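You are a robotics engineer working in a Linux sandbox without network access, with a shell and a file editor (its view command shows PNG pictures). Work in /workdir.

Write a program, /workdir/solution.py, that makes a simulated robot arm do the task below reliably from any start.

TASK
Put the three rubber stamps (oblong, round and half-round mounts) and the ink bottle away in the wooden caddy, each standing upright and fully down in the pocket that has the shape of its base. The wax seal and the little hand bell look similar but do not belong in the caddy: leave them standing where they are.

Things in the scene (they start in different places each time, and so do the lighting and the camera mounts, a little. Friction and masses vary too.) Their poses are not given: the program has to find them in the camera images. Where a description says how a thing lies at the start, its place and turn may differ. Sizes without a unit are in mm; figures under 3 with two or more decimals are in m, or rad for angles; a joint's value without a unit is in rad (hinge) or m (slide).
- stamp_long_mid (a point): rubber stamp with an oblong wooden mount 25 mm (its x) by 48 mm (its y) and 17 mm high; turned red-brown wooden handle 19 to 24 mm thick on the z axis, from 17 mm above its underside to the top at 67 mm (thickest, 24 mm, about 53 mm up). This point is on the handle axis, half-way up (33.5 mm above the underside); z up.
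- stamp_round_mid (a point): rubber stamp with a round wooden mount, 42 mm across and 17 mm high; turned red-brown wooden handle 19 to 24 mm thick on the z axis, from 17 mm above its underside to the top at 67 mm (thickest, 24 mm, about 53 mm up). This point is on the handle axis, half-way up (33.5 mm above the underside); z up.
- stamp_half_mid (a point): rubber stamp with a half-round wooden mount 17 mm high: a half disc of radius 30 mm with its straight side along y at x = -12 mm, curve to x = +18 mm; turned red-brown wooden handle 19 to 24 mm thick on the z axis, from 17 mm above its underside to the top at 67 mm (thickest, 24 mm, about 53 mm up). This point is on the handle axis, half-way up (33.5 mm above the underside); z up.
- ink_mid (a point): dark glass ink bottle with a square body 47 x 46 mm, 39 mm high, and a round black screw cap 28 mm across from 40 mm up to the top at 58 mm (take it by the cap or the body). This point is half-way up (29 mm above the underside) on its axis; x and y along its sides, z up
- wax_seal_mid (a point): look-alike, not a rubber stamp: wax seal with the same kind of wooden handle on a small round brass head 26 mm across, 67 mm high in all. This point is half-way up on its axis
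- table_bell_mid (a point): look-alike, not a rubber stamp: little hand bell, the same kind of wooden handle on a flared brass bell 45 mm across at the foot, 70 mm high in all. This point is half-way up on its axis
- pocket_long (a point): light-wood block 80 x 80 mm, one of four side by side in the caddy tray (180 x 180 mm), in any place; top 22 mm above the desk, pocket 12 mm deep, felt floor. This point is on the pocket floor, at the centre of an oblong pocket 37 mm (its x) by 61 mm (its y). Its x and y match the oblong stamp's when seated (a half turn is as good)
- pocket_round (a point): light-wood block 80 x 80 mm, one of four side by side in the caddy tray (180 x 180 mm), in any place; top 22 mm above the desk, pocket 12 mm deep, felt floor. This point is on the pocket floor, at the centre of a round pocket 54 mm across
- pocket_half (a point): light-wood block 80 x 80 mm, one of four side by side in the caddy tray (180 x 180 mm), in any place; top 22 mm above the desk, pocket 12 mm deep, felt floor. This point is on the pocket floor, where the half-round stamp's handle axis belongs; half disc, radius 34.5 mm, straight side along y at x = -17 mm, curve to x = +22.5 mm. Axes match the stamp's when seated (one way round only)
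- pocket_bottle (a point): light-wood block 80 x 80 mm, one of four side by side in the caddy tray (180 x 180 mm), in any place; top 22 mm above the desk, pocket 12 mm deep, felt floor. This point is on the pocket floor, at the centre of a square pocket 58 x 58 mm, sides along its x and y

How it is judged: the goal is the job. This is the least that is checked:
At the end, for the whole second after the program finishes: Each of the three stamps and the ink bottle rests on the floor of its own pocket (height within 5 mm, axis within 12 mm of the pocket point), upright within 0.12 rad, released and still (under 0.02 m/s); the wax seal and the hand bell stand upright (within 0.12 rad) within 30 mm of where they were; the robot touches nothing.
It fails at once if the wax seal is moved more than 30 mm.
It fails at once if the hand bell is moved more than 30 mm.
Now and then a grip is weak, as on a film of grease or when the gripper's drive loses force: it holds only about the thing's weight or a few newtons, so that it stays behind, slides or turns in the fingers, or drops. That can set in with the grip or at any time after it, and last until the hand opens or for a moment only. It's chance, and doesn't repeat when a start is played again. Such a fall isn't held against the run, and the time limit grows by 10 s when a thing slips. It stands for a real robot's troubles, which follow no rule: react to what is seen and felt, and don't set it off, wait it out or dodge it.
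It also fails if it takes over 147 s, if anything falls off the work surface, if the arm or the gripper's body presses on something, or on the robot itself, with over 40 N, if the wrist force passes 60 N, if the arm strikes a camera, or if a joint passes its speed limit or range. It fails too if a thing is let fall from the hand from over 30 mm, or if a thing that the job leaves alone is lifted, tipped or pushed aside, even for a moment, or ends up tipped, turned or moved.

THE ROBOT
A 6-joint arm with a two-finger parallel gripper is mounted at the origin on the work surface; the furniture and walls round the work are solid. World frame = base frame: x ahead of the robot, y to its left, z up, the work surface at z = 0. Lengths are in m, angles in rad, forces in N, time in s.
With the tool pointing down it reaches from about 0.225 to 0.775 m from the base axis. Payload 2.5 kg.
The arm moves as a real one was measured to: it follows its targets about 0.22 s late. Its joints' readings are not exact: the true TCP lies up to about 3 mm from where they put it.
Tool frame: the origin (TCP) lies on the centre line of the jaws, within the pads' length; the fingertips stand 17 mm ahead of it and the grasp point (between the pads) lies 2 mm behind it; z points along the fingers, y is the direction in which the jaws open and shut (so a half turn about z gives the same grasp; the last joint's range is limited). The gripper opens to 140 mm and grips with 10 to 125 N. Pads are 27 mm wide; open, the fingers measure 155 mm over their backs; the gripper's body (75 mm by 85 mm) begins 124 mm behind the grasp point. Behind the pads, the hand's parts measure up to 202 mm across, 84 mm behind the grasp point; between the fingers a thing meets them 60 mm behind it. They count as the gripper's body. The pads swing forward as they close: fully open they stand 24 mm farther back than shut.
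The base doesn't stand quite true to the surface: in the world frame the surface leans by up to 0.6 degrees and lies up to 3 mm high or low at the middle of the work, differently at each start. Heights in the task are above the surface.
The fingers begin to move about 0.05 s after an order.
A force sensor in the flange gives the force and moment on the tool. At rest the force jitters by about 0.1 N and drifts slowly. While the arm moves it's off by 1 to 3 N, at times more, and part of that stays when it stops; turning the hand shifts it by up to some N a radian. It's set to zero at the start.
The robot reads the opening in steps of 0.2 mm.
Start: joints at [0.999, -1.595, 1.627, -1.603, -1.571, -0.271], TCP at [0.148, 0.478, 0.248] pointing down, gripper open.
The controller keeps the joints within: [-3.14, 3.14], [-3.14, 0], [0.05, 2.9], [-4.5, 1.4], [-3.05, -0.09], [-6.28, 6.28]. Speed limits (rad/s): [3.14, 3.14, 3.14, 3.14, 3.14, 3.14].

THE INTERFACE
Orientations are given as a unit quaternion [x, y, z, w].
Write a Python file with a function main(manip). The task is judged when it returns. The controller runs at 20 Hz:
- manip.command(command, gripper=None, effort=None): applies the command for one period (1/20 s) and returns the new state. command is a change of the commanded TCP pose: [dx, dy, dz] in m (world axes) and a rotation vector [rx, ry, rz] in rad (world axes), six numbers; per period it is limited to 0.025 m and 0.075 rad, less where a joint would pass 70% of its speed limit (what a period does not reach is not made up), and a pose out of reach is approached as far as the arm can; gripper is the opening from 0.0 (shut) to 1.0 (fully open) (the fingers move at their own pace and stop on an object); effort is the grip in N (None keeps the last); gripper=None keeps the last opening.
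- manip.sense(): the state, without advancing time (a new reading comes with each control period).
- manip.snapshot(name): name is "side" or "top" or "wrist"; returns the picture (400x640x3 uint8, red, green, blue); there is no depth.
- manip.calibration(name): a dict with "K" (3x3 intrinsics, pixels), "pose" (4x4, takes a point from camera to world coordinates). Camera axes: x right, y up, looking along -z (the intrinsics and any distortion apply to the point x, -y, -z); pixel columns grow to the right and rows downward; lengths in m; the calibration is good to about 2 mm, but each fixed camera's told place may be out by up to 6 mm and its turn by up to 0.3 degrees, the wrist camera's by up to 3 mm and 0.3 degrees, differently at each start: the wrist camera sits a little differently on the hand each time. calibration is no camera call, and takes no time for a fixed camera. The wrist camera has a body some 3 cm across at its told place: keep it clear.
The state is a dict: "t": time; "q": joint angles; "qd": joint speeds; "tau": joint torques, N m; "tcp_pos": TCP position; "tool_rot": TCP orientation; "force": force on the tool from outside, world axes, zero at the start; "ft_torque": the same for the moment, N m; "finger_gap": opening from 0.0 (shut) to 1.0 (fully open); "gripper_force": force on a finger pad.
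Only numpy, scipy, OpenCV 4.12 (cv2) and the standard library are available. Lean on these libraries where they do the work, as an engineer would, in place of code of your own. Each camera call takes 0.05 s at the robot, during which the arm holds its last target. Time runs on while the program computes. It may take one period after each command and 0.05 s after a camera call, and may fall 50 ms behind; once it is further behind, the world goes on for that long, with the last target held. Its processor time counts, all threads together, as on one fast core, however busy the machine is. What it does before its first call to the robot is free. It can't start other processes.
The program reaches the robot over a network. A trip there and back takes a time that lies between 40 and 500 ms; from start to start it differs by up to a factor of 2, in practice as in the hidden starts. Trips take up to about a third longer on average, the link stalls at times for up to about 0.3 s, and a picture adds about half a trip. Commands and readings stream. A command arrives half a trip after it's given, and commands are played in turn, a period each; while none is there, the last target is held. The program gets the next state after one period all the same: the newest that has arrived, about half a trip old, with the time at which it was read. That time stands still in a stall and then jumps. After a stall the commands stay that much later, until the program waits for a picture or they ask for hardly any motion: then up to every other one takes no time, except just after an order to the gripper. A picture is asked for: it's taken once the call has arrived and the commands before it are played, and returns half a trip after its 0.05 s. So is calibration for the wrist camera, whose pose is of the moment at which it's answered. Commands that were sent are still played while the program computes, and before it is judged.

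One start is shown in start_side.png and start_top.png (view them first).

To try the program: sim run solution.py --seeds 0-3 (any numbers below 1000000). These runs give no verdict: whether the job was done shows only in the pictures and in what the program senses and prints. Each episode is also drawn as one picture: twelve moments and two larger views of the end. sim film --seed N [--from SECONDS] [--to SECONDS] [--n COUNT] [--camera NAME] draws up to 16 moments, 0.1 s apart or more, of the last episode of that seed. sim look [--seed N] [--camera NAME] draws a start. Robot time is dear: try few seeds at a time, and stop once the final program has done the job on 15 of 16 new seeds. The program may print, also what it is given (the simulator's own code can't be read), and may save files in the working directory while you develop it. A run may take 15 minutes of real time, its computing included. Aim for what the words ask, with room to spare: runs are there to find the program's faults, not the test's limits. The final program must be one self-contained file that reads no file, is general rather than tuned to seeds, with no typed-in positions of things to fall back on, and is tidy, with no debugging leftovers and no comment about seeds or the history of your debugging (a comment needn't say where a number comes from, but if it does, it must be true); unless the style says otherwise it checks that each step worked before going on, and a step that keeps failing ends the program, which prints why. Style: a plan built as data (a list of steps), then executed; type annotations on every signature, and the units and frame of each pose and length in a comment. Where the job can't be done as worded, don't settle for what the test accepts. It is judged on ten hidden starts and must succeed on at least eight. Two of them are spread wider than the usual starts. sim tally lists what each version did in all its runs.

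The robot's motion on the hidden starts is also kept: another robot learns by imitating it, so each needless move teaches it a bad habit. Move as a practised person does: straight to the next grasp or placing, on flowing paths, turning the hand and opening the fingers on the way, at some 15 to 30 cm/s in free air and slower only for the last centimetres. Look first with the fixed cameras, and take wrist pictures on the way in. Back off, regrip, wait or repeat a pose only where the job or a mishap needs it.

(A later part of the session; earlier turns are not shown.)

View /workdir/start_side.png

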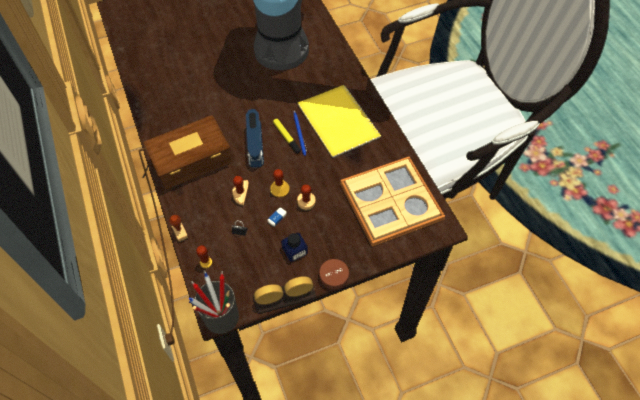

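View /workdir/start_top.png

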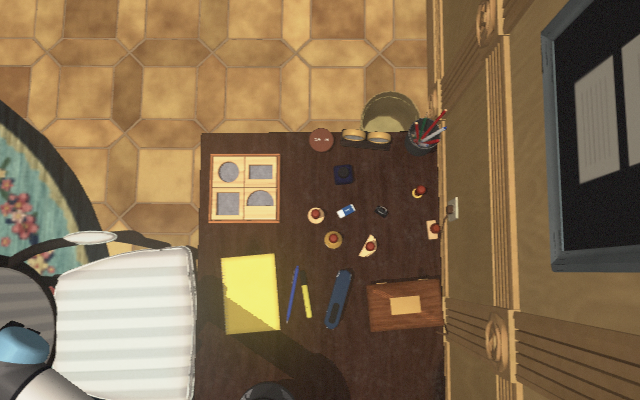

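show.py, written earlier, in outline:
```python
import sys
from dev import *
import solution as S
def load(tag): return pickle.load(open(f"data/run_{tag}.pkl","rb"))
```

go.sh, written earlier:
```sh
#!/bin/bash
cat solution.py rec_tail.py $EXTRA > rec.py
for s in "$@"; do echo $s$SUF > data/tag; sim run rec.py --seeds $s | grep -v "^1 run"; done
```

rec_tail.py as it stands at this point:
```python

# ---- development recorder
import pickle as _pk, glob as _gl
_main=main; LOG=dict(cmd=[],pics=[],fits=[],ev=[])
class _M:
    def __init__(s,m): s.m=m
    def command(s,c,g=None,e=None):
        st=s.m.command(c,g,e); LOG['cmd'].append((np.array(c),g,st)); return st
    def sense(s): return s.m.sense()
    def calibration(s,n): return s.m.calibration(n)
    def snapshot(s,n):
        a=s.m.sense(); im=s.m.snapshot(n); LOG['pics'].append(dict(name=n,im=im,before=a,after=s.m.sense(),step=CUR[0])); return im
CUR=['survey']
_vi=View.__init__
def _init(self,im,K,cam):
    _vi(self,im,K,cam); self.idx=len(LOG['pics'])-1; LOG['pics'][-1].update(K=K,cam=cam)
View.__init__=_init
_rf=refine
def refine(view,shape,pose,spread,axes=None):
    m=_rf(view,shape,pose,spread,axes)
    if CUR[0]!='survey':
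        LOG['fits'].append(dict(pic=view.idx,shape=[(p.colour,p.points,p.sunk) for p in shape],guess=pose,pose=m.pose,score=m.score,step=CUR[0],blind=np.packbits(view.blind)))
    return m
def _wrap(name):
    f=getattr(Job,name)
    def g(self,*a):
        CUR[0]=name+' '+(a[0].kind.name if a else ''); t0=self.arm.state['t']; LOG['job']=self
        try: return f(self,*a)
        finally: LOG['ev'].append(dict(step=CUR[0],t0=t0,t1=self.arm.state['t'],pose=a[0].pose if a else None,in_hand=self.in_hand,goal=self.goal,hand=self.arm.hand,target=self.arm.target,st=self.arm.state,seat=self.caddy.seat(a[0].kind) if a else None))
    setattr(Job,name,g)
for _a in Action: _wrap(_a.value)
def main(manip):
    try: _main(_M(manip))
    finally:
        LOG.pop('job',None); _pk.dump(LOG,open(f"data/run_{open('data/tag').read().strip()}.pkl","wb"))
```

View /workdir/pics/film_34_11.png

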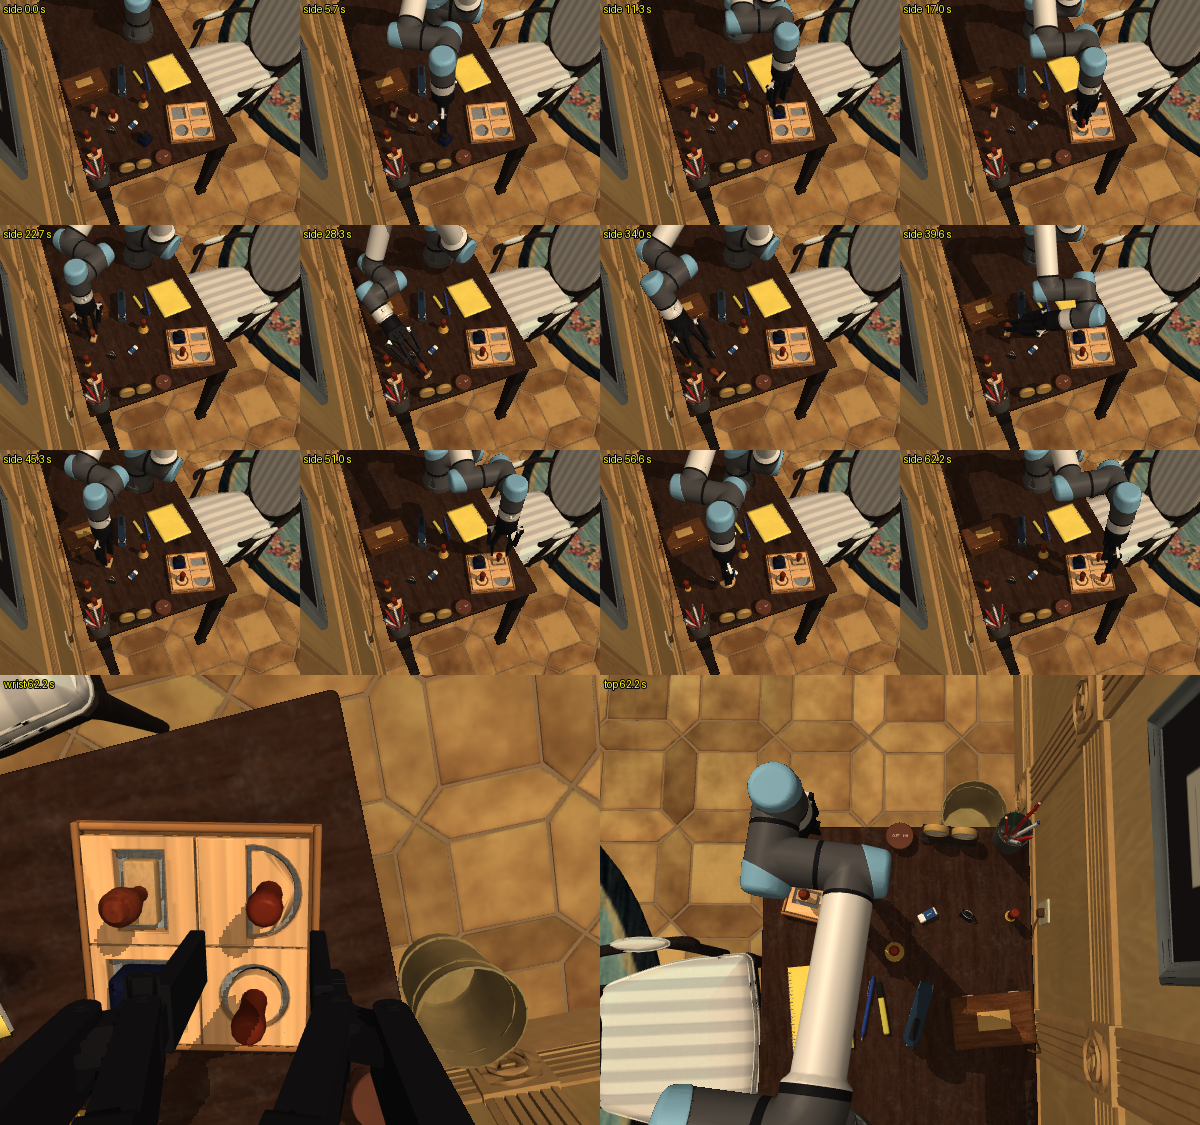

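```bash
cd /workdir && pyflakes solution.py; awk 'length>100{print FNR": "length}' solution.py; sim run solution.py --seeds 100-103
```

```text
seed 100: ran (39.83 s, 0.88 s of it while the program computed)
  peaks (forces smoothed over 0.04 s; joint_speed as a share of its limit): {'wrist_N': 15.3, 'joint_speed': 0.54}
  printed:
    11.7 s: half-round stamp is in its pocket
    19.8 s: oblong stamp is in its pocket
    28.3 s: round stamp is in its pocket
    37.3 s: ink bottle is in its pocket
    Done: the three stamps and the ink bottle are in their pockets.
seed 101: ran (41.07 s, 1.28 s of it while the program computed)
  peaks (forces smoothed over 0.04 s; joint_speed as a share of its limit): {'wrist_N': 5.67, 'joint_speed': 0.27}
  printed:
    11.3 s: ink bottle is in its pocket
    19.9 s: half-round stamp is in its pocket
    28.9 s: oblong stamp is in its pocket
    38.4 s: round stamp is in its pocket
    Done: the three stamps and the ink bottle are in their pockets.
seed 102: ran (41.1 s, 1.01 s of it while the program computed)
  peaks (forces smoothed over 0.04 s; joint_speed as a share of its limit): {'wrist_N': 12.99, 'joint_speed': 0.25}
  printed:
    10.8 s: round stamp is in its pocket
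    19.7 s: oblong stamp is in its pocket
    28.7 s: ink bottle is in its pocket
    38.3 s: half-round stamp is in its pocket
    Done: the three stamps and the ink bottle are in their pockets.
seed 103: ran (68.28 s, 15.6 s of it while the program computed)
  peaks (forces smoothed over 0.04 s; joint_speed as a share of its limit): {'wrist_N': 6.05, 'joint_speed': 0.36}
  printed:
    10.4 s: ink bottle is in its pocket
    18.0 s: half-round stamp is in its pocket
    22.8 s: carry round stamp: it slipped out of the fingers
    30.1 s: round stamp is in its pocket
    39.5 s: oblong stamp is in its pocket
    46.2 s: find half-round stamp: it is nowhere to be seen
    51.2 s: find half-round stamp: it is nowhere to be seen
    56.4 s: find half-round stamp: it is nowhere to be seen
    61.3 s: find half-round stamp: it is nowhere to be seen
    Giving up: find half-round stamp: it is nowhere to be seen (5 failures)
seed 100 drawn, picture: /workdir/pics/film_38_100.png
seed 101 drawn, picture: /workdir/pics/film_38_101.png
seed 102 drawn, picture: /workdir/pics/film_38_102.png
seed 103 drawn, picture: /workdir/pics/film_38_103.png
4 run
```

View /workdir/pics/film_38_103.png

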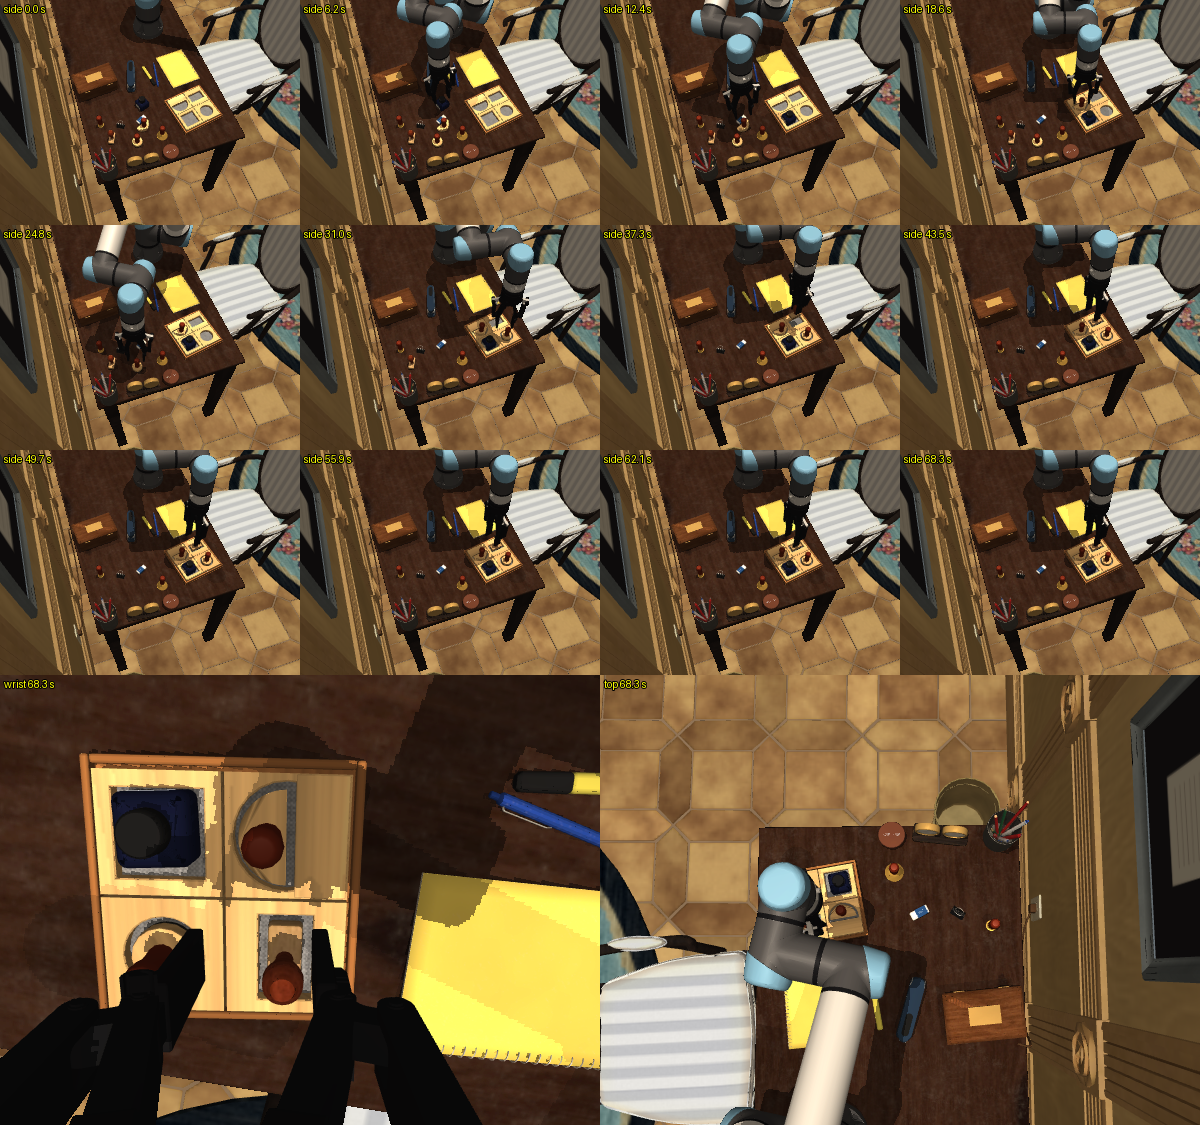

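```bash
cd /workdir && ./go.sh 103 && python3 show.py 103 | cut -c1-220
```

```text
seed 103: stopped at 82.76 s: the program stopped with an error, or used up its computing time (82.76 s, 14.9 s of it while the program computed)
  peaks (forces smoothed over 0.04 s; joint_speed as a share of its limit): {'wrist_N': 6.72, 'joint_speed': 0.36}
  printed:
    Traceback (most recent call last):
      File "/workdir/rec.py", line 1354, in main
        LOG.pop('job',None); _pk.dump(LOG,open(f"data/run_{open('data/tag').read().strip()}.pkl","wb"))
                             ~~~~~~~~^^^^^^^^^^^^^^^^^^^^^^^^^^^^^^^^^^^^^^^^^^^^^^^^^^^^^^^^^^^^^^^^^^
    OSError: [Errno 27] File too large
    10.5 s: ink bottle is in its pocket
    18.1 s: half-round stamp is in its pocket
    26.5 s: round stamp is in its pocket
    34.2 s: carry oblong stamp: it cannot be made out between the fingers
    34.8 s: carry oblong stamp: it cannot be made out between the fingers
    44.3 s: carry oblong stamp: it cannot be made out between the fingers
    55.1 s: oblong stamp is in its pocket
    61.9 s: find half-round stamp: it is nowhere to be seen
    67.3 s: find half-round stamp: it is nowhere to be seen
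    72.6 s: find half-round stamp: it is nowhere to be seen
    77.7 s: find half-round stamp: it is nowhere to be seen
    Giving up: find half-round stamp: it is nowhere to be seen (5 failures)
seed 103 drawn, picture: /workdir/pics/film_39_103.png
Traceback (most recent call last):
  File "/workdir/show.py", line 10, in <module>
    L=load(tag);I=[];print('==',tag)
  File "/workdir/show.py", line 5, in load
    def load(tag): return pickle.load(open(f"data/run_{tag}.pkl","rb"))
                          ~~~~~~~~~~~^^^^^^^^^^^^^^^^^^^^^^^^^^^^^^^^^^
_pickle.UnpicklingError: pickle data was truncated
```

```bash
cd /workdir && ls -la data/run_103.pkl && python3 - <<'E'
import pickle
u=pickle._Unpickler(open('data/run_103.pkl','rb'))
try: u.load()
except Exception as e: print(type(e),e)
lists=[v for v in u.memo.values() if isinstance(v,list) and len(v)>5]
dicts=[v for v in u.memo.values() if isinstance(v,dict)]
pics=[d for d in dicts if 'im' in d]; fits=[d for d in dicts if 'guess' in d]
cmd=[l for l in lists if isinstance(l[0],tuple) and len(l)>300]
print(len(pics),len(fits),[len(c) for c in cmd])
pickle.dump(dict(pics=pics,fits=fits,cmd=cmd[0],ev=[]),open('data/run_103r.pkl','wb'))
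for i,p in enumerate(pics): print(i,p['name'],p['step'],round(p['after']['t'],1),[round(f['score'],2) for f in fits if f['pic']==i][:8])
E
python3 - <<'E'
s=open('/workdir/rec_tail.py').read()
s=s.replace("    if CUR[0]!='survey':\n","    if CUR[0].startswith('find') and LOG['fits'][-1]['pic']==view.idx:\n        if m.score<=LOG['fits'][-1]['score']: return m\n        LOG['fits'].pop()\n    if CUR[0]!='survey':\n")
open('/workdir/rec_tail.py','w').write(s)
E
```

```text
-rw-r--r-- 1 agent agent 67108864 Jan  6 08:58 data/run_103.pkl
<class '_pickle.UnpicklingError'> pickle exhausted before end of frame
60 626 [1035]
0 top survey 0.3 []
1 side survey 0.5 []
2 wrist approach ink bottle 5.0 [0.99]
3 wrist grasp ink bottle 6.8 [0.96]
4 wrist carry ink bottle 9.0 [0.63, 0.63, 0.77]
5 wrist release ink bottle 10.5 [0.75]
6 wrist approach half-round stamp 12.4 [0.98]
7 wrist grasp half-round stamp 14.1 [0.97]
8 wrist carry half-round stamp 16.4 [0.79, 0.79, 0.82]
9 wrist release half-round stamp 18.1 [0.77]
10 wrist approach round stamp 20.5 [0.98]
11 wrist grasp round stamp 22.1 [0.99]
12 wrist carry round stamp 25.0 [0.98, 0.85]
13 wrist release round stamp 26.5 [0.92]
14 wrist approach oblong stamp 29.4 [0.97]
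15 wrist grasp oblong stamp 31.0 [0.98]
16 wrist carry oblong stamp 34.2 [0.62, 0.62]
17 wrist carry oblong stamp 34.8 [0.63, 0.63]
18 wrist carry_aside oblong stamp 37.2 [0.98]
19 wrist release oblong stamp 38.9 [0.92]
20 wrist approach oblong stamp 40.0 [0.94]
21 wrist grasp oblong stamp 41.6 [0.97]
22 wrist carry oblong stamp 44.3 [0.64, 0.65]
23 wrist carry_aside oblong stamp 46.7 [0.96]
24 wrist release oblong stamp 48.3 [0.97]
25 wrist approach oblong stamp 49.4 [0.95]
26 wrist grasp oblong stamp 51.1 [0.98]
27 wrist carry oblong stamp 53.5 [0.66, 0.65, 0.8]
28 wrist release oblong stamp 55.1 [0.71]
29 wrist finish  56.3 []
30 wrist find half-round stamp 56.7 []
31 side find half-round stamp 56.9 [0.73, 0.71, 0.68, 0.68, 0.71, 0.7, 0.58, 0.56]
32 wrist find half-round stamp 58.8 []
33 side find half-round stamp 59.0 [0.51, 0.46, 0.49, 0.51, 0.53, 0.53, 0.49, 0.45]
34 wrist find half-round stamp 60.6 []
35 side find half-round stamp 60.8 [0.61, 0.63, 0.62, 0.64, 0.49, 0.44, 0.46, 0.43]
36 wrist find half-round stamp 62.5 []
37 side find half-round stamp 62.7 [0.56, 0.55, 0.45, 0.42, 0.53, 0.51, 0.52, 0.5]
38 wrist find half-round stamp 64.2 []
39 side find half-round stamp 64.6 [0.61, 0.63, 0.62, 0.66, 0.54, 0.4, 0.48, 0.45]
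40 wrist find half-round stamp 66.0 []
41 side find half-round stamp 66.2 [0.64, 0.65, 0.62, 0.62, 0.6, 0.63, 0.58, 0.6]
42 wrist find half-round stamp 67.8 []
43 side find half-round stamp 68.3 [0.52, 0.56, 0.52, 0.52, 0.6, 0.61, 0.55, 0.54]
44 wrist find half-round stamp 69.7 []
45 side find half-round stamp 70.0 [0.61, 0.62, 0.65, 0.65, 0.56, 0.5, 0.49, 0.57]
46 wrist find half-round stamp 71.3 []
47 side find half-round stamp 71.6 [0.57, 0.62, 0.53, 0.55, 0.53, 0.43, 0.6, 0.55]
48 wrist find half-round stamp 73.1 []
49 side find half-round stamp 73.3 [0.61, 0.64, 0.47, 0.48, 0.47, 0.45, 0.63, 0.65]
50 wrist find half-round stamp 74.8 []
51 side find half-round stamp 75.0 [0.61, 0.59, 0.6, 0.56, 0.58, 0.57, 0.53, 0.46]
52 wrist find half-round stamp 76.5 []
53 side find half-round stamp 76.7 []
54 wrist find half-round stamp 78.1 []
55 side find half-round stamp 78.3 []
56 wrist find half-round stamp 79.6 []
57 side find half-round stamp 79.8 []
58 wrist find half-round stamp 81.4 []
59 side find half-round stamp 81.7 []
```

```bash
cd /workdir && cat dev.py; cat > t4.py <<'E'
from show import *
L=load('103r'); I=[]
for i in (4,8,16,22,27,28,29,32):
    p=L['pics'][i]; v=S.View(p['im'],p['K'],p['cam'])
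    samples=p['im'][::5,::5].reshape(-1,3).astype(np.float32); r,g,b=samples.T
    brown = (g > 0.52 * r) & (g < 0.78 * r) & (b > 0.65 * g) & (b < g) & (r < 240)
    print(i,brown.mean().round(2),np.median(samples[brown],axis=0))
    im=p['im'].copy(); m=cv2.resize(np.uint8(brown.reshape(80,128))*255,(640,400),interpolation=0)
    I+= [im,np.dstack([np.uint8(255*v.strength('red')),m//3,m//3])]
cv2.imwrite('pics/z.png',np.vstack([np.hstack(I[k:k+4]) for k in range(0,16,4)])[:,:,::-1])
E
python3 t4.py
```

View /workdir/pics/z.png

```text
import numpy as np,cv2,pickle,time
cv2.setNumThreads(1)
np.set_printoptions(precision=4,suppress=True,linewidth=200)
def draw(S,im,view,items,centre,w,f):
    x0,y0=int(centre[0]-w[0]/2),int(centre[1]-w[1]/2)
    pad=cv2.copyMakeBorder(im,400,400,400,400,cv2.BORDER_CONSTANT)
    x0=int(np.clip(x0,-300,600));y0=int(np.clip(y0,-300,400))
    c=cv2.resize((255*(pad[y0+400:y0+400+w[1],x0+400:x0+400+w[0]]/255)**.8).astype('u1'),None,fx=f,fy=f,interpolation=cv2.INTER_CUBIC)
    for sh,p in items:
        for e in S.outline(view,sh,p,2):
            b=S.sample(view.blind,e.pixels[:,None],1)[:,0]
            for u,bb in zip(e.pixels,b): cv2.circle(c,tuple(np.rint((u-(x0,y0)+.5)*f-.5).astype(int).tolist()),1 if f>2 else 0,(255,0,255) if bb else (0,255,0),-1)
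    return c
def grid(I,n,name):
    I=list(I)
    while len(I)%n: I.append(I[0]*0)
    cv2.imwrite(name,np.vstack([np.hstack(I[i:i+n]) for i in range(0,len(I),n)])[...,::-1])
4 0.43 [82. 53. 37.]
8 0.38 [77. 49. 35.]
16 0.18 [69. 43. 30.]
22 0.18 [68. 43. 30.]
27 0.18 [67. 42. 30.]
28 0.17 [66.5 42.  29. ]
29 0.19 [70. 45. 31.]
32 0.27 [74. 46. 32.]
```

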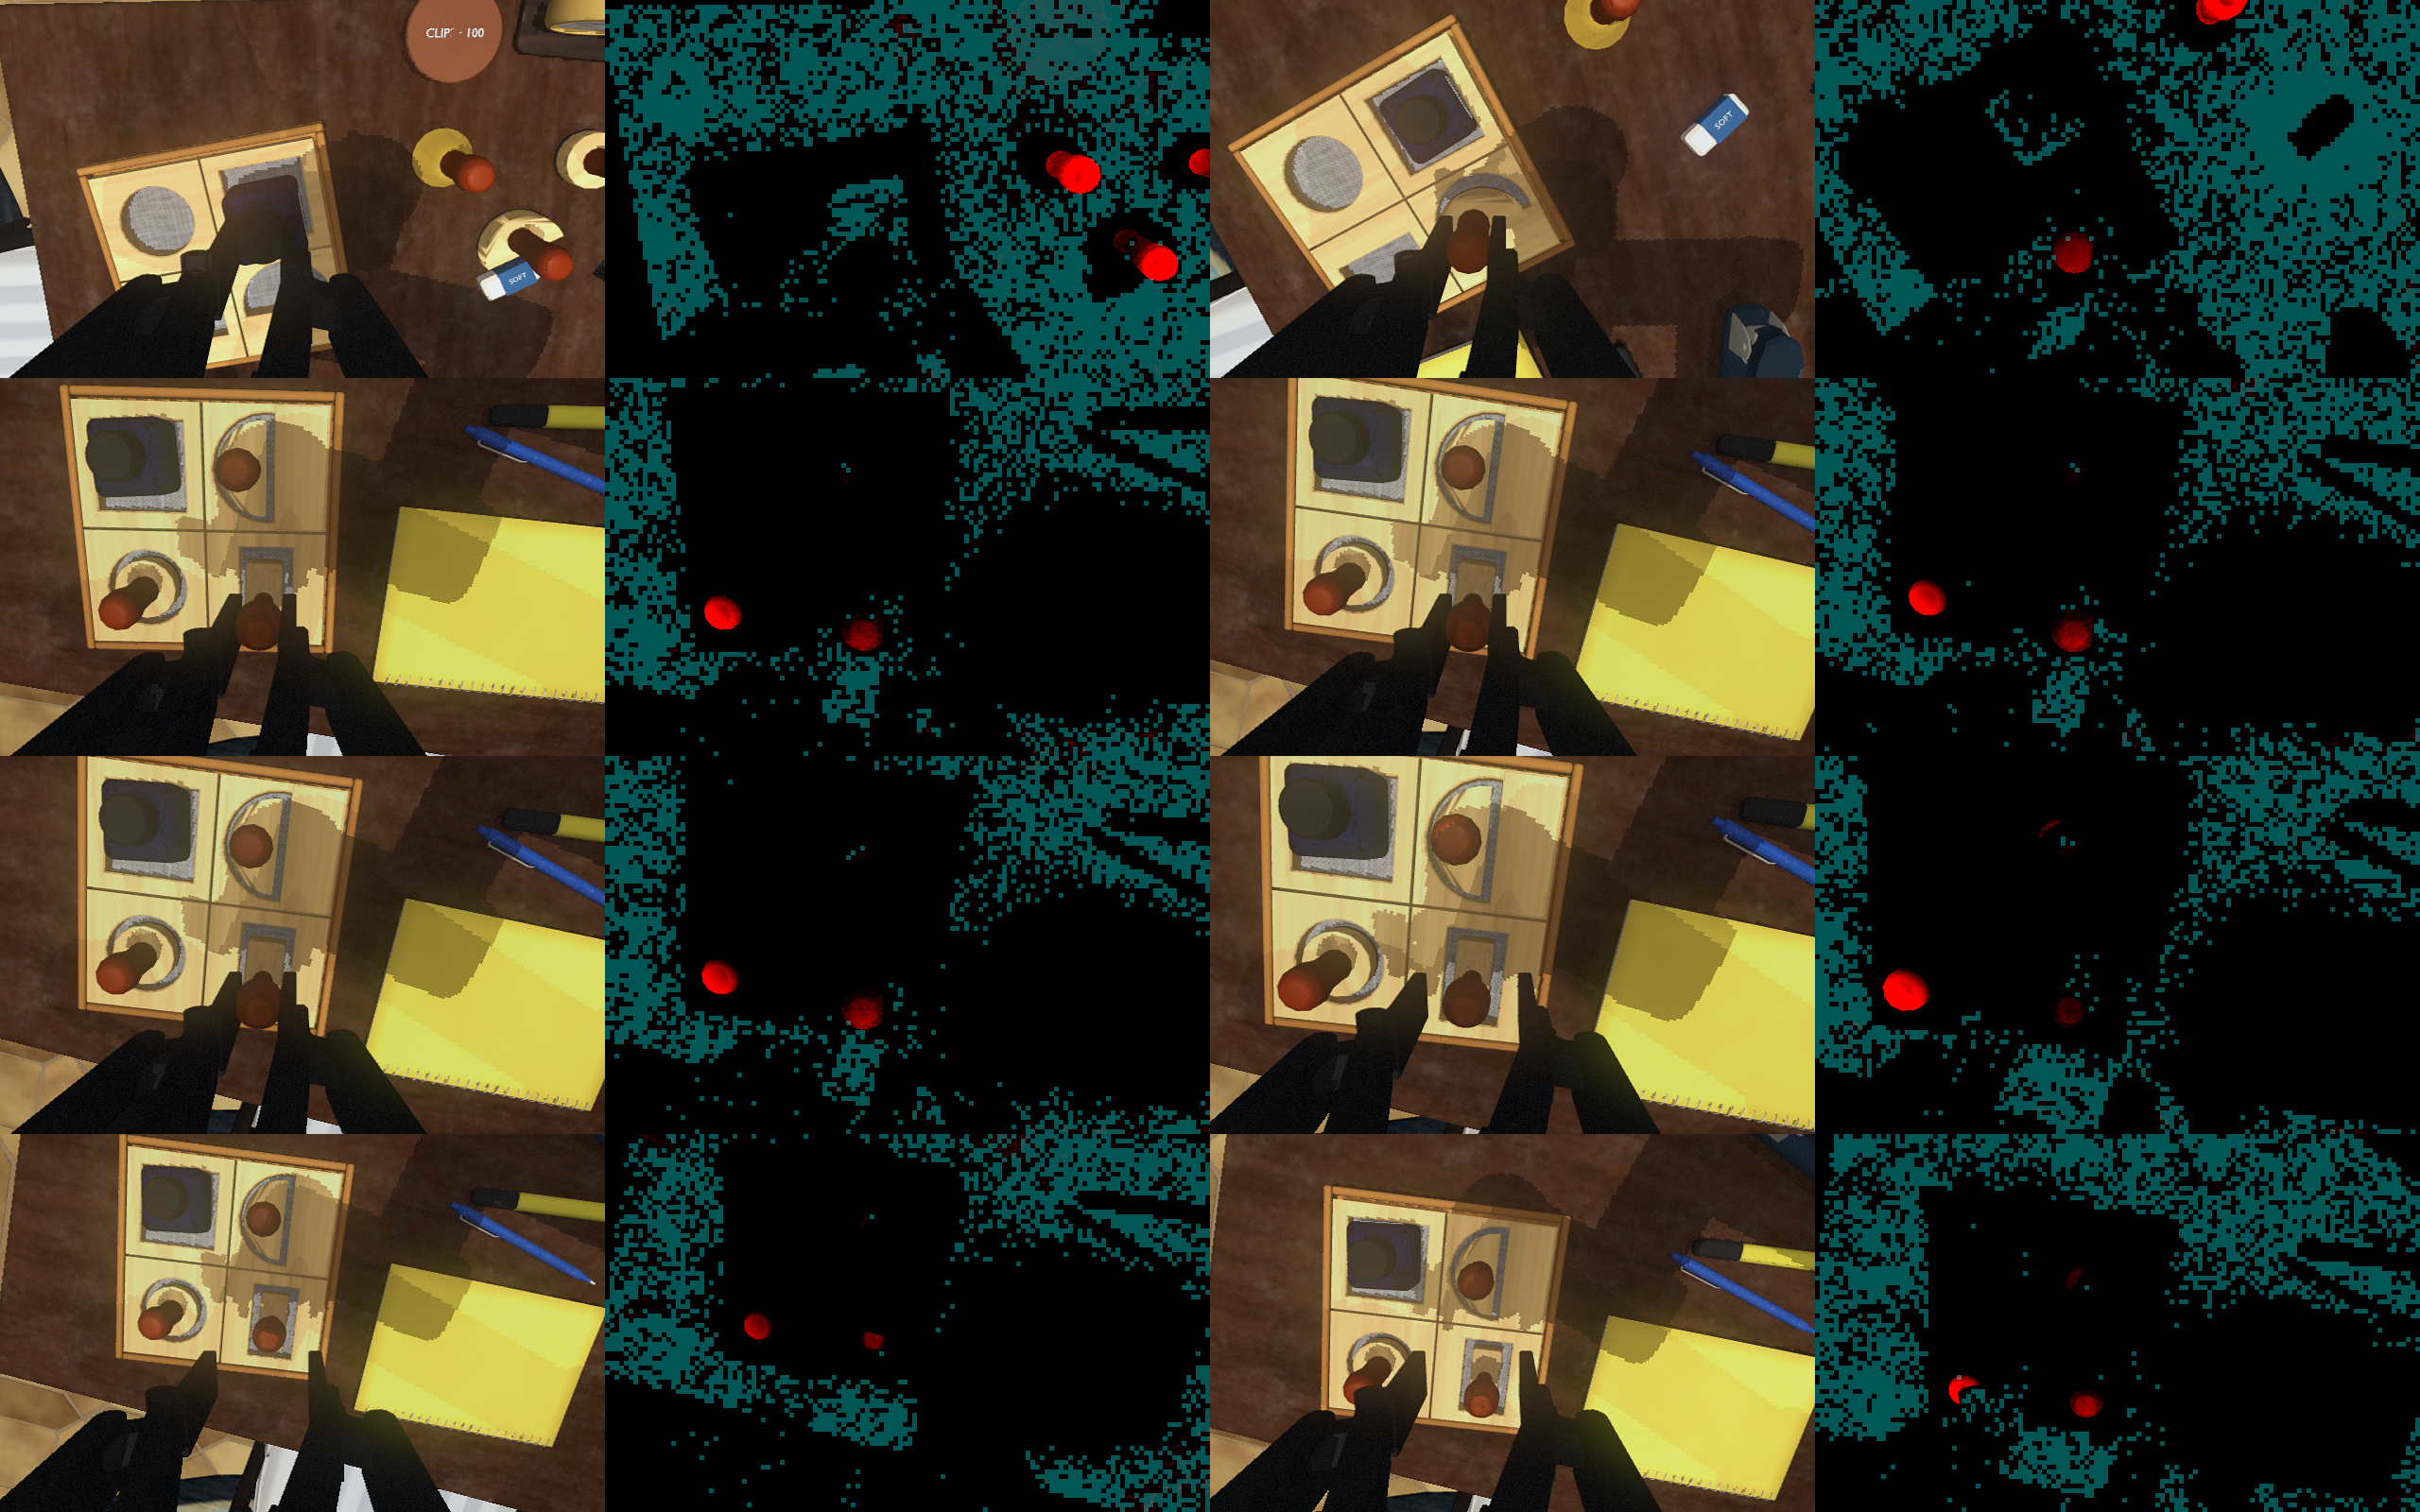

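```bash
cd /workdir && cat > t5.py <<'E'
from show import *
np.set_printoptions(precision=3)
def blur(x,s):
    sm=cv2.resize(x,(160,100),interpolation=cv2.INTER_AREA)
    return cv2.resize(cv2.GaussianBlur(sm,(0,0),s/4),(640,400))
for tag in '103r 5 16 1 2 3 11m'.split():
    L=load(tag)
    P=[p for p in L['pics'] if p['name']=='wrist' and p['step'][:5] in('carry','relea','finis','grasp','appro')][:16]
    M=[]
    for p in P:
        v=S.View(p['im'],p['K'],p['cam']); st=p['after']
        T=np.eye(4);T[:3,:3]=S.Rotation.from_quat(st['tool_rot']).as_matrix();T[:3,3]=st['tcp_pos']
        m=v.silhouette(S.finger(st['finger_gap']*.14,1)[:1]+S.finger(st['finger_gap']*.14,-1)[:1]+S.finger(st['finger_gap']*.14,1)[2:],T,0)
        m=cv2.erode(m,np.ones((11,11)))>0
        sm=cv2.blur(p['im'],(3,3)).astype('f4')
        m&=(sm[...,0]<1.35*sm[...,1]+4)&(sm.max(2)<110)
        M.append(m)
    res=[]
    for gam in (1,2.2):
      for thr in (0,0.3,.5,.6,.7,.8):
        for s in (8,16,24,32,48,64,96):
            X=[];Y=[]
            for p,m in zip(P,M):
                x=(cv2.blur(p['im'],(3,3)).astype('f4')/255)**gam
                X.append(blur(np.maximum(x-thr**gam,0),s)[m][::7,:2].ravel());Y.append(x[m][::7,:2].ravel())
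            X=np.concatenate(X);Y=np.concatenate(Y);a=np.polyfit(X,Y,1)
            res.append((np.abs(np.maximum(np.polyval(a,X),0)**(1/gam)-Y**(1/gam)).mean()*255,gam,thr,s,a))
    res.sort(key=lambda r:r[0]); print(tag,'base',np.abs(Y**(1/gam)-np.median(Y)**(1/gam)).mean()*255)
    for r in res[:4]+[r for r in res if r[1]==1][:2]: print('   ',r)
E
python3 t5.py
```

```text
103r base 11.688497
    (np.float64(5.202097590739065), 1, 0, 8, array([0.666, 0.022]))
    (np.float64(6.1062578574700686), 1, 0, 16, array([0.564, 0.021]))
    (np.float64(6.59514251563552), 1, 0, 24, array([0.519, 0.016]))
    (np.float64(6.9828393040414305), 1, 0, 32, array([0.489, 0.012]))
    (np.float64(5.202097590739065), 1, 0, 8, array([0.666, 0.022]))
    (np.float64(6.1062578574700686), 1, 0, 16, array([0.564, 0.021]))
5 base 16.427841
    (np.float64(8.142632857147293), 1, 0, 8, array([0.696, 0.011]))
    (np.float64(10.14853484510453), 1, 0, 16, array([0.572, 0.005]))
    (np.float64(10.72405934207717), 1, 0, 24, array([ 0.528, -0.006]))
    (np.float64(11.033288969696414), 1, 0, 32, array([ 0.505, -0.015]))
    (np.float64(8.142632857147293), 1, 0, 8, array([0.696, 0.011]))
    (np.float64(10.14853484510453), 1, 0, 16, array([0.572, 0.005]))
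16 base 13.027991
    (np.float64(4.738649590679029), 1, 0, 8, array([0.773, 0.02 ]))
    (np.float64(5.113976729968416), 1, 0, 24, array([0.643, 0.014]))
    (np.float64(5.230636550823047), 1, 0, 16, array([0.688, 0.019]))
    (np.float64(5.368416510661975), 1, 0, 32, array([0.605, 0.01 ]))
    (np.float64(4.738649590679029), 1, 0, 8, array([0.773, 0.02 ]))
    (np.float64(5.113976729968416), 1, 0, 24, array([0.643, 0.014]))
1 base 12.980317
    (np.float64(5.867581366030122), 1, 0, 8, array([0.708, 0.021]))
    (np.float64(7.106380994805975), 1, 0, 16, array([0.616, 0.016]))
    (np.float64(7.435073146498855), 1, 0, 24, array([0.58 , 0.007]))
    (np.float64(7.692286167864865), 1, 0, 32, array([0.551, 0.   ]))
    (np.float64(5.867581366030122), 1, 0, 8, array([0.708, 0.021]))
    (np.float64(7.106380994805975), 1, 0, 16, array([0.616, 0.016]))
2 base 13.875279
    (np.float64(8.657654754593835), 1, 0, 8, array([0.562, 0.038]))
    (np.float64(10.412877981244273), 1, 0, 16, array([0.433, 0.043]))
    (np.float64(10.94923200694464), 1, 0, 24, array([0.388, 0.04 ]))
    (np.float64(11.247194226968453), 1, 0, 32, array([0.362, 0.037]))
    (np.float64(8.657654754593835), 1, 0, 8, array([0.562, 0.038]))
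    (np.float64(10.412877981244273), 1, 0, 16, array([0.433, 0.043]))
3 base 11.400283
    (np.float64(5.983447550411438), 1, 0, 8, array([0.664, 0.021]))
    (np.float64(7.446437192807726), 1, 0, 16, array([0.548, 0.021]))
    (np.float64(7.965812398841697), 1, 0, 24, array([0.506, 0.016]))
    (np.float64(8.165294713006494), 1, 0, 32, array([0.483, 0.011]))
    (np.float64(5.983447550411438), 1, 0, 8, array([0.664, 0.021]))
    (np.float64(7.446437192807726), 1, 0, 16, array([0.548, 0.021]))
11m base 15.951478
    (np.float64(8.409928636881865), 1, 0, 8, array([0.621, 0.05 ]))
    (np.float64(10.561997756402056), 1, 0, 16, array([0.474, 0.066]))
    (np.float64(11.16065857929229), 1, 0, 24, array([0.421, 0.067]))
    (np.float64(11.429297117169671), 1, 0, 32, array([0.391, 0.066]))
    (np.float64(8.409928636881865), 1, 0, 8, array([0.621, 0.05 ]))
    (np.float64(10.561997756402056), 1, 0, 16, array([0.474, 0.066]))
```

```bash
cd /workdir && cat > t6.py <<'E'
from show import *
I=[]
for tag,ids in (('103r',(4,16,28)),('5',(6,7,12)),('16',(4,8,16))):
    L=load(tag)
    for i in ids: I.append(np.uint8(np.clip(cv2.blur(L['pics'][i]['im'],(3,3)).astype('f4')*3,0,255)))
grid(I,3,'pics/z.png')
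E
python3 t6.py
```

View /workdir/pics/z.png

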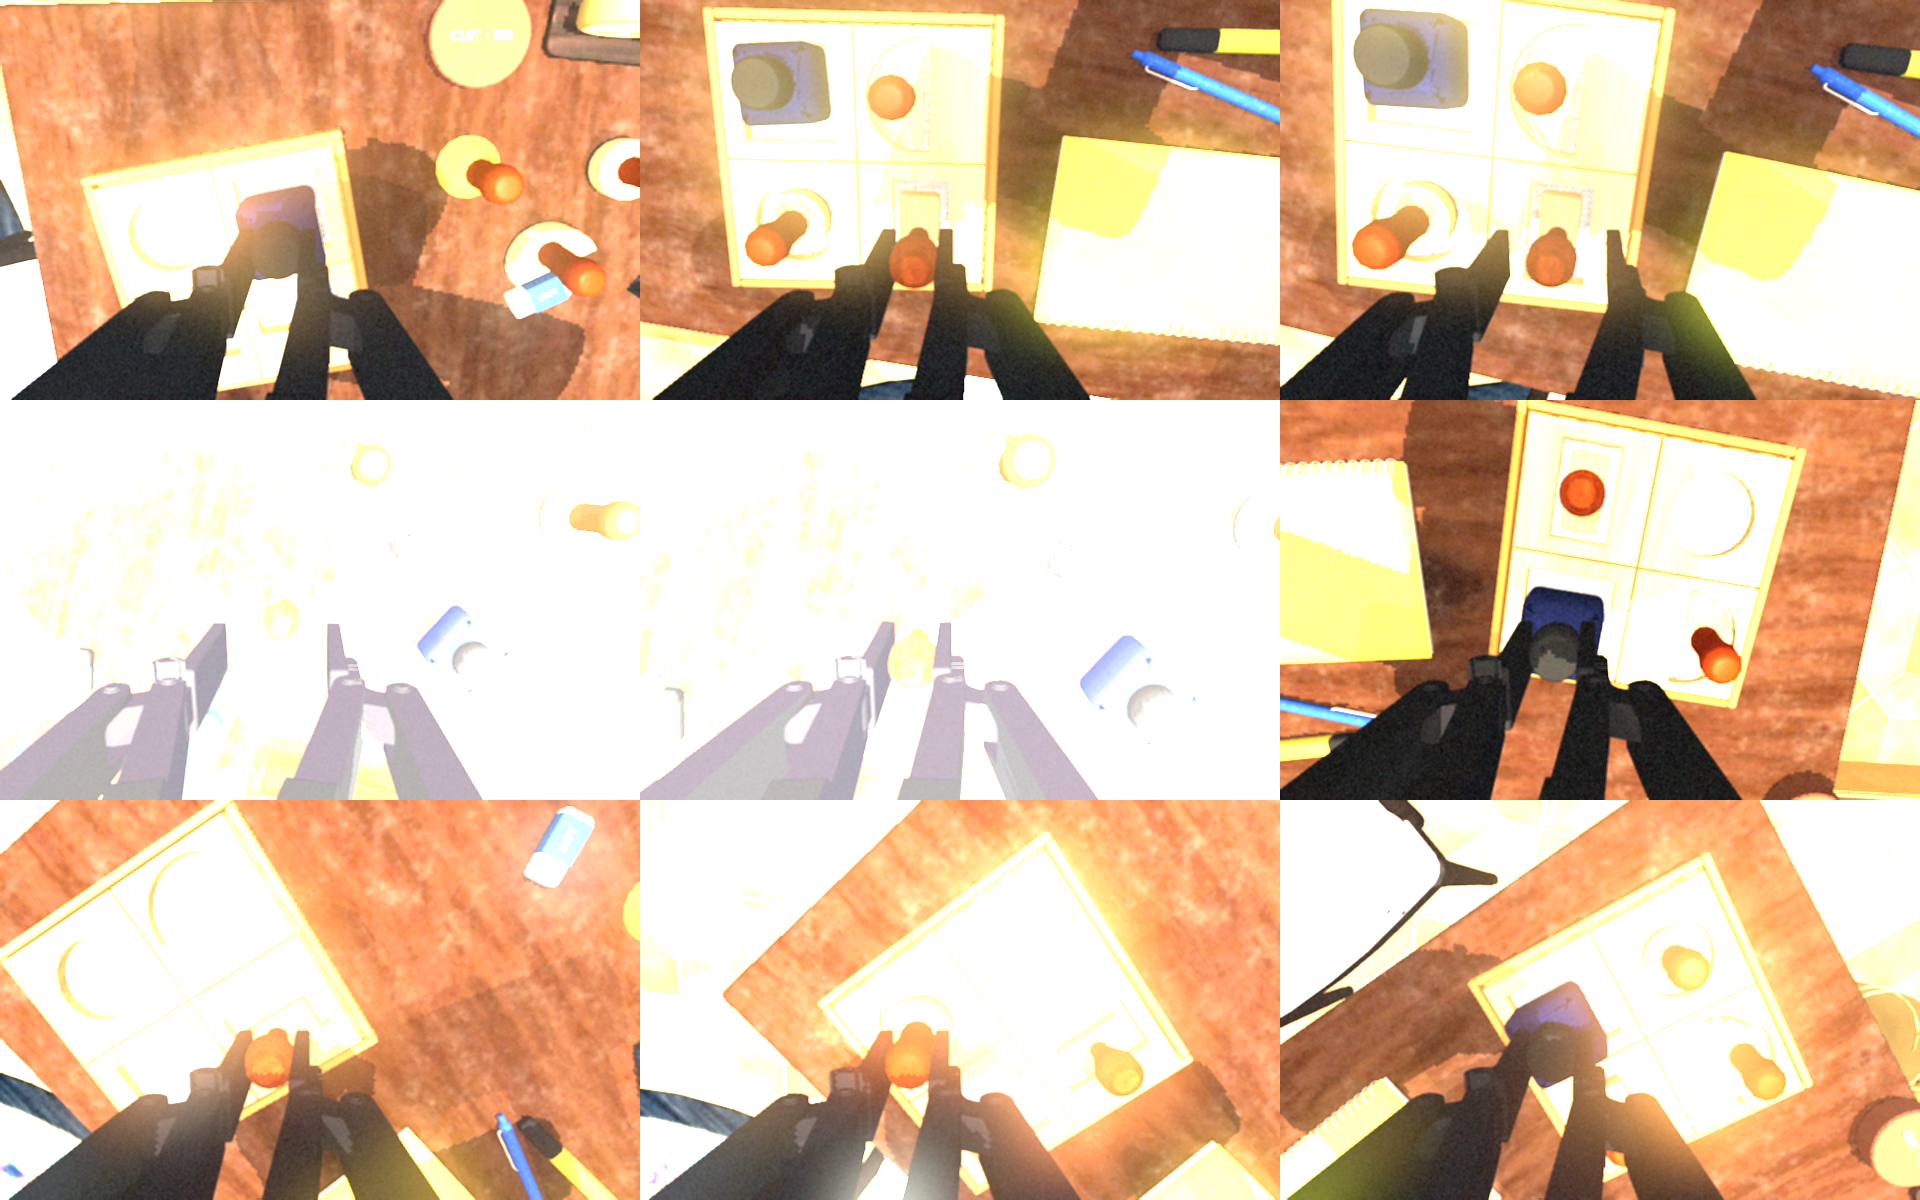

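```bash
cd /workdir && cat > t5.py <<'E'
from show import *
np.set_printoptions(precision=3)
def blur(x,s):
    sm=cv2.resize(x,(160,100),interpolation=cv2.INTER_AREA)
    return cv2.resize(cv2.GaussianBlur(sm,(0,0),s/4),(640,400))
def rob(X,Y):
    A=np.c_[X,np.ones(len(X))];w=np.ones(len(X))
    for _ in range(12):
        a=np.linalg.lstsq(A*w[:,None],Y*w,rcond=None)[0];r=Y-A@a;w=1/np.sqrt(1+(r/(np.median(abs(r))+1e-6))**2)
    return a
for tag,ids in (('103r',(4,16,28)),('16',(4,8,16)),('1',(4,8)),('2',(4,8)),('3',(4,8)),('11m',(4,8)),('5',(4,12))):
    L=load(tag)
    for i in ids:
        p=L['pics'][i]
        sm=cv2.blur(p['im'],(5,5)).astype('f4')
        v=S.View(p['im'],p['K'],p['cam']); st=p['after']
        T=np.eye(4);T[:3,:3]=S.Rotation.from_quat(st['tool_rot']).as_matrix();T[:3,3]=st['tcp_pos']
        m=v.silhouette(S.finger(st['finger_gap']*.14,1)+S.finger(st['finger_gap']*.14,-1),T,0)
        m=cv2.erode(m,np.ones((15,15)))>0
        res=[]
        for gam in (1,2.2):
          x=(sm/255)**gam; x0=(p['im']/255).astype('f4')**gam
          for thr in (.4,.5,.6,.7,.8,.85):
            for s in (12,16,24,32,40,48,64):
                X=blur(np.maximum(x0-thr**gam,0),s)[m][::7,:2].ravel();Y=x[m][::7,:2].ravel();a=rob(X,Y)
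                r=np.abs(np.maximum(np.polyval(a,X),0)**(1/gam)-Y**(1/gam))*255
                res.append((round(float(np.minimum(r,6).mean()),2),gam,thr,s,a.round(3).tolist()))
        res.sort(key=lambda r:r[0]); print(tag,i,res[:2],[r for r in res if r[1]!=res[0][1]][0])
E
python3 t5.py
```

```text
103r 4 [(3.98, 1, 0.4, 16, [1.992, 0.055]), (4.03, 1, 0.4, 12, [1.935, 0.06])] (4.28, 2.2, 0.6, 12, [2.02, 0.002])
103r 16 [(3.75, 1, 0.7, 24, [5.876, 0.043]), (3.75, 1, 0.8, 24, [18.029, 0.045])] (3.79, 2.2, 0.8, 24, [1.644, 0.001])
103r 28 [(3.61, 2.2, 0.7, 24, [0.355, 0.001]), (3.63, 1, 0.7, 24, [3.936, 0.044])] (3.63, 1, 0.7, 24, [3.936, 0.044])
16 4 [(3.47, 2.2, 0.6, 40, [0.426, 0.002]), (3.55, 2.2, 0.6, 32, [0.455, 0.004])] (3.78, 1, 0.6, 40, [2.87, 0.082])
16 8 [(3.75, 2.2, 0.5, 40, [0.411, -0.0]), (3.77, 2.2, 0.6, 40, [0.555, 0.002])] (3.92, 1, 0.6, 40, [3.366, 0.088])
16 16 [(3.86, 2.2, 0.6, 40, [0.448, 0.001]), (3.91, 1, 0.4, 64, [1.501, 0.037])] (3.91, 1, 0.4, 64, [1.501, 0.037])
1 4 [(3.06, 2.2, 0.7, 64, [0.028, 0.005]), (3.07, 1, 0.6, 64, [0.189, 0.087])] (3.07, 1, 0.6, 64, [0.189, 0.087])
1 8 [(2.82, 1, 0.8, 48, [4.198, 0.074]), (2.82, 1, 0.85, 48, [6.27, 0.074])] (2.85, 2.2, 0.7, 64, [0.12, 0.003])
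2 4 [(3.64, 1, 0.85, 64, [0.244, 0.08]), (3.65, 1, 0.8, 64, [0.125, 0.08])] (3.65, 2.2, 0.85, 48, [0.015, 0.004])
2 8 [(2.88, 1, 0.4, 32, [0.022, 0.065]), (2.88, 1, 0.4, 40, [0.02, 0.065])] (2.88, 2.2, 0.4, 32, [0.001, 0.002])
3 4 [(2.31, 2.2, 0.85, 64, [0.008, 0.003]), (2.32, 1, 0.85, 64, [0.162, 0.071])] (2.32, 1, 0.85, 64, [0.162, 0.071])
3 8 [(2.27, 1, 0.85, 64, [0.32, 0.08]), (2.27, 2.2, 0.85, 64, [0.019, 0.004])] (2.27, 2.2, 0.85, 64, [0.019, 0.004])
11m 4 [(3.59, 1, 0.85, 64, [0.798, 0.105]), (3.6, 2.2, 0.85, 64, [0.058, 0.007])] (3.6, 2.2, 0.85, 64, [0.058, 0.007])
11m 8 [(3.51, 1, 0.85, 64, [0.404, 0.106]), (3.51, 2.2, 0.85, 64, [0.031, 0.007])] (3.51, 2.2, 0.85, 64, [0.031, 0.007])
5 4 [(2.49, 1, 0.85, 64, [0.491, 0.059]), (2.49, 2.2, 0.6, 64, [0.002, 0.002])] (2.49, 2.2, 0.6, 64, [0.002, 0.002])
5 12 [(2.35, 1, 0.4, 32, [-0.0, 0.039]), (2.35, 1, 0.4, 40, [-0.001, 0.039])] (2.35, 2.2, 0.4, 40, [0.0, 0.001])
```

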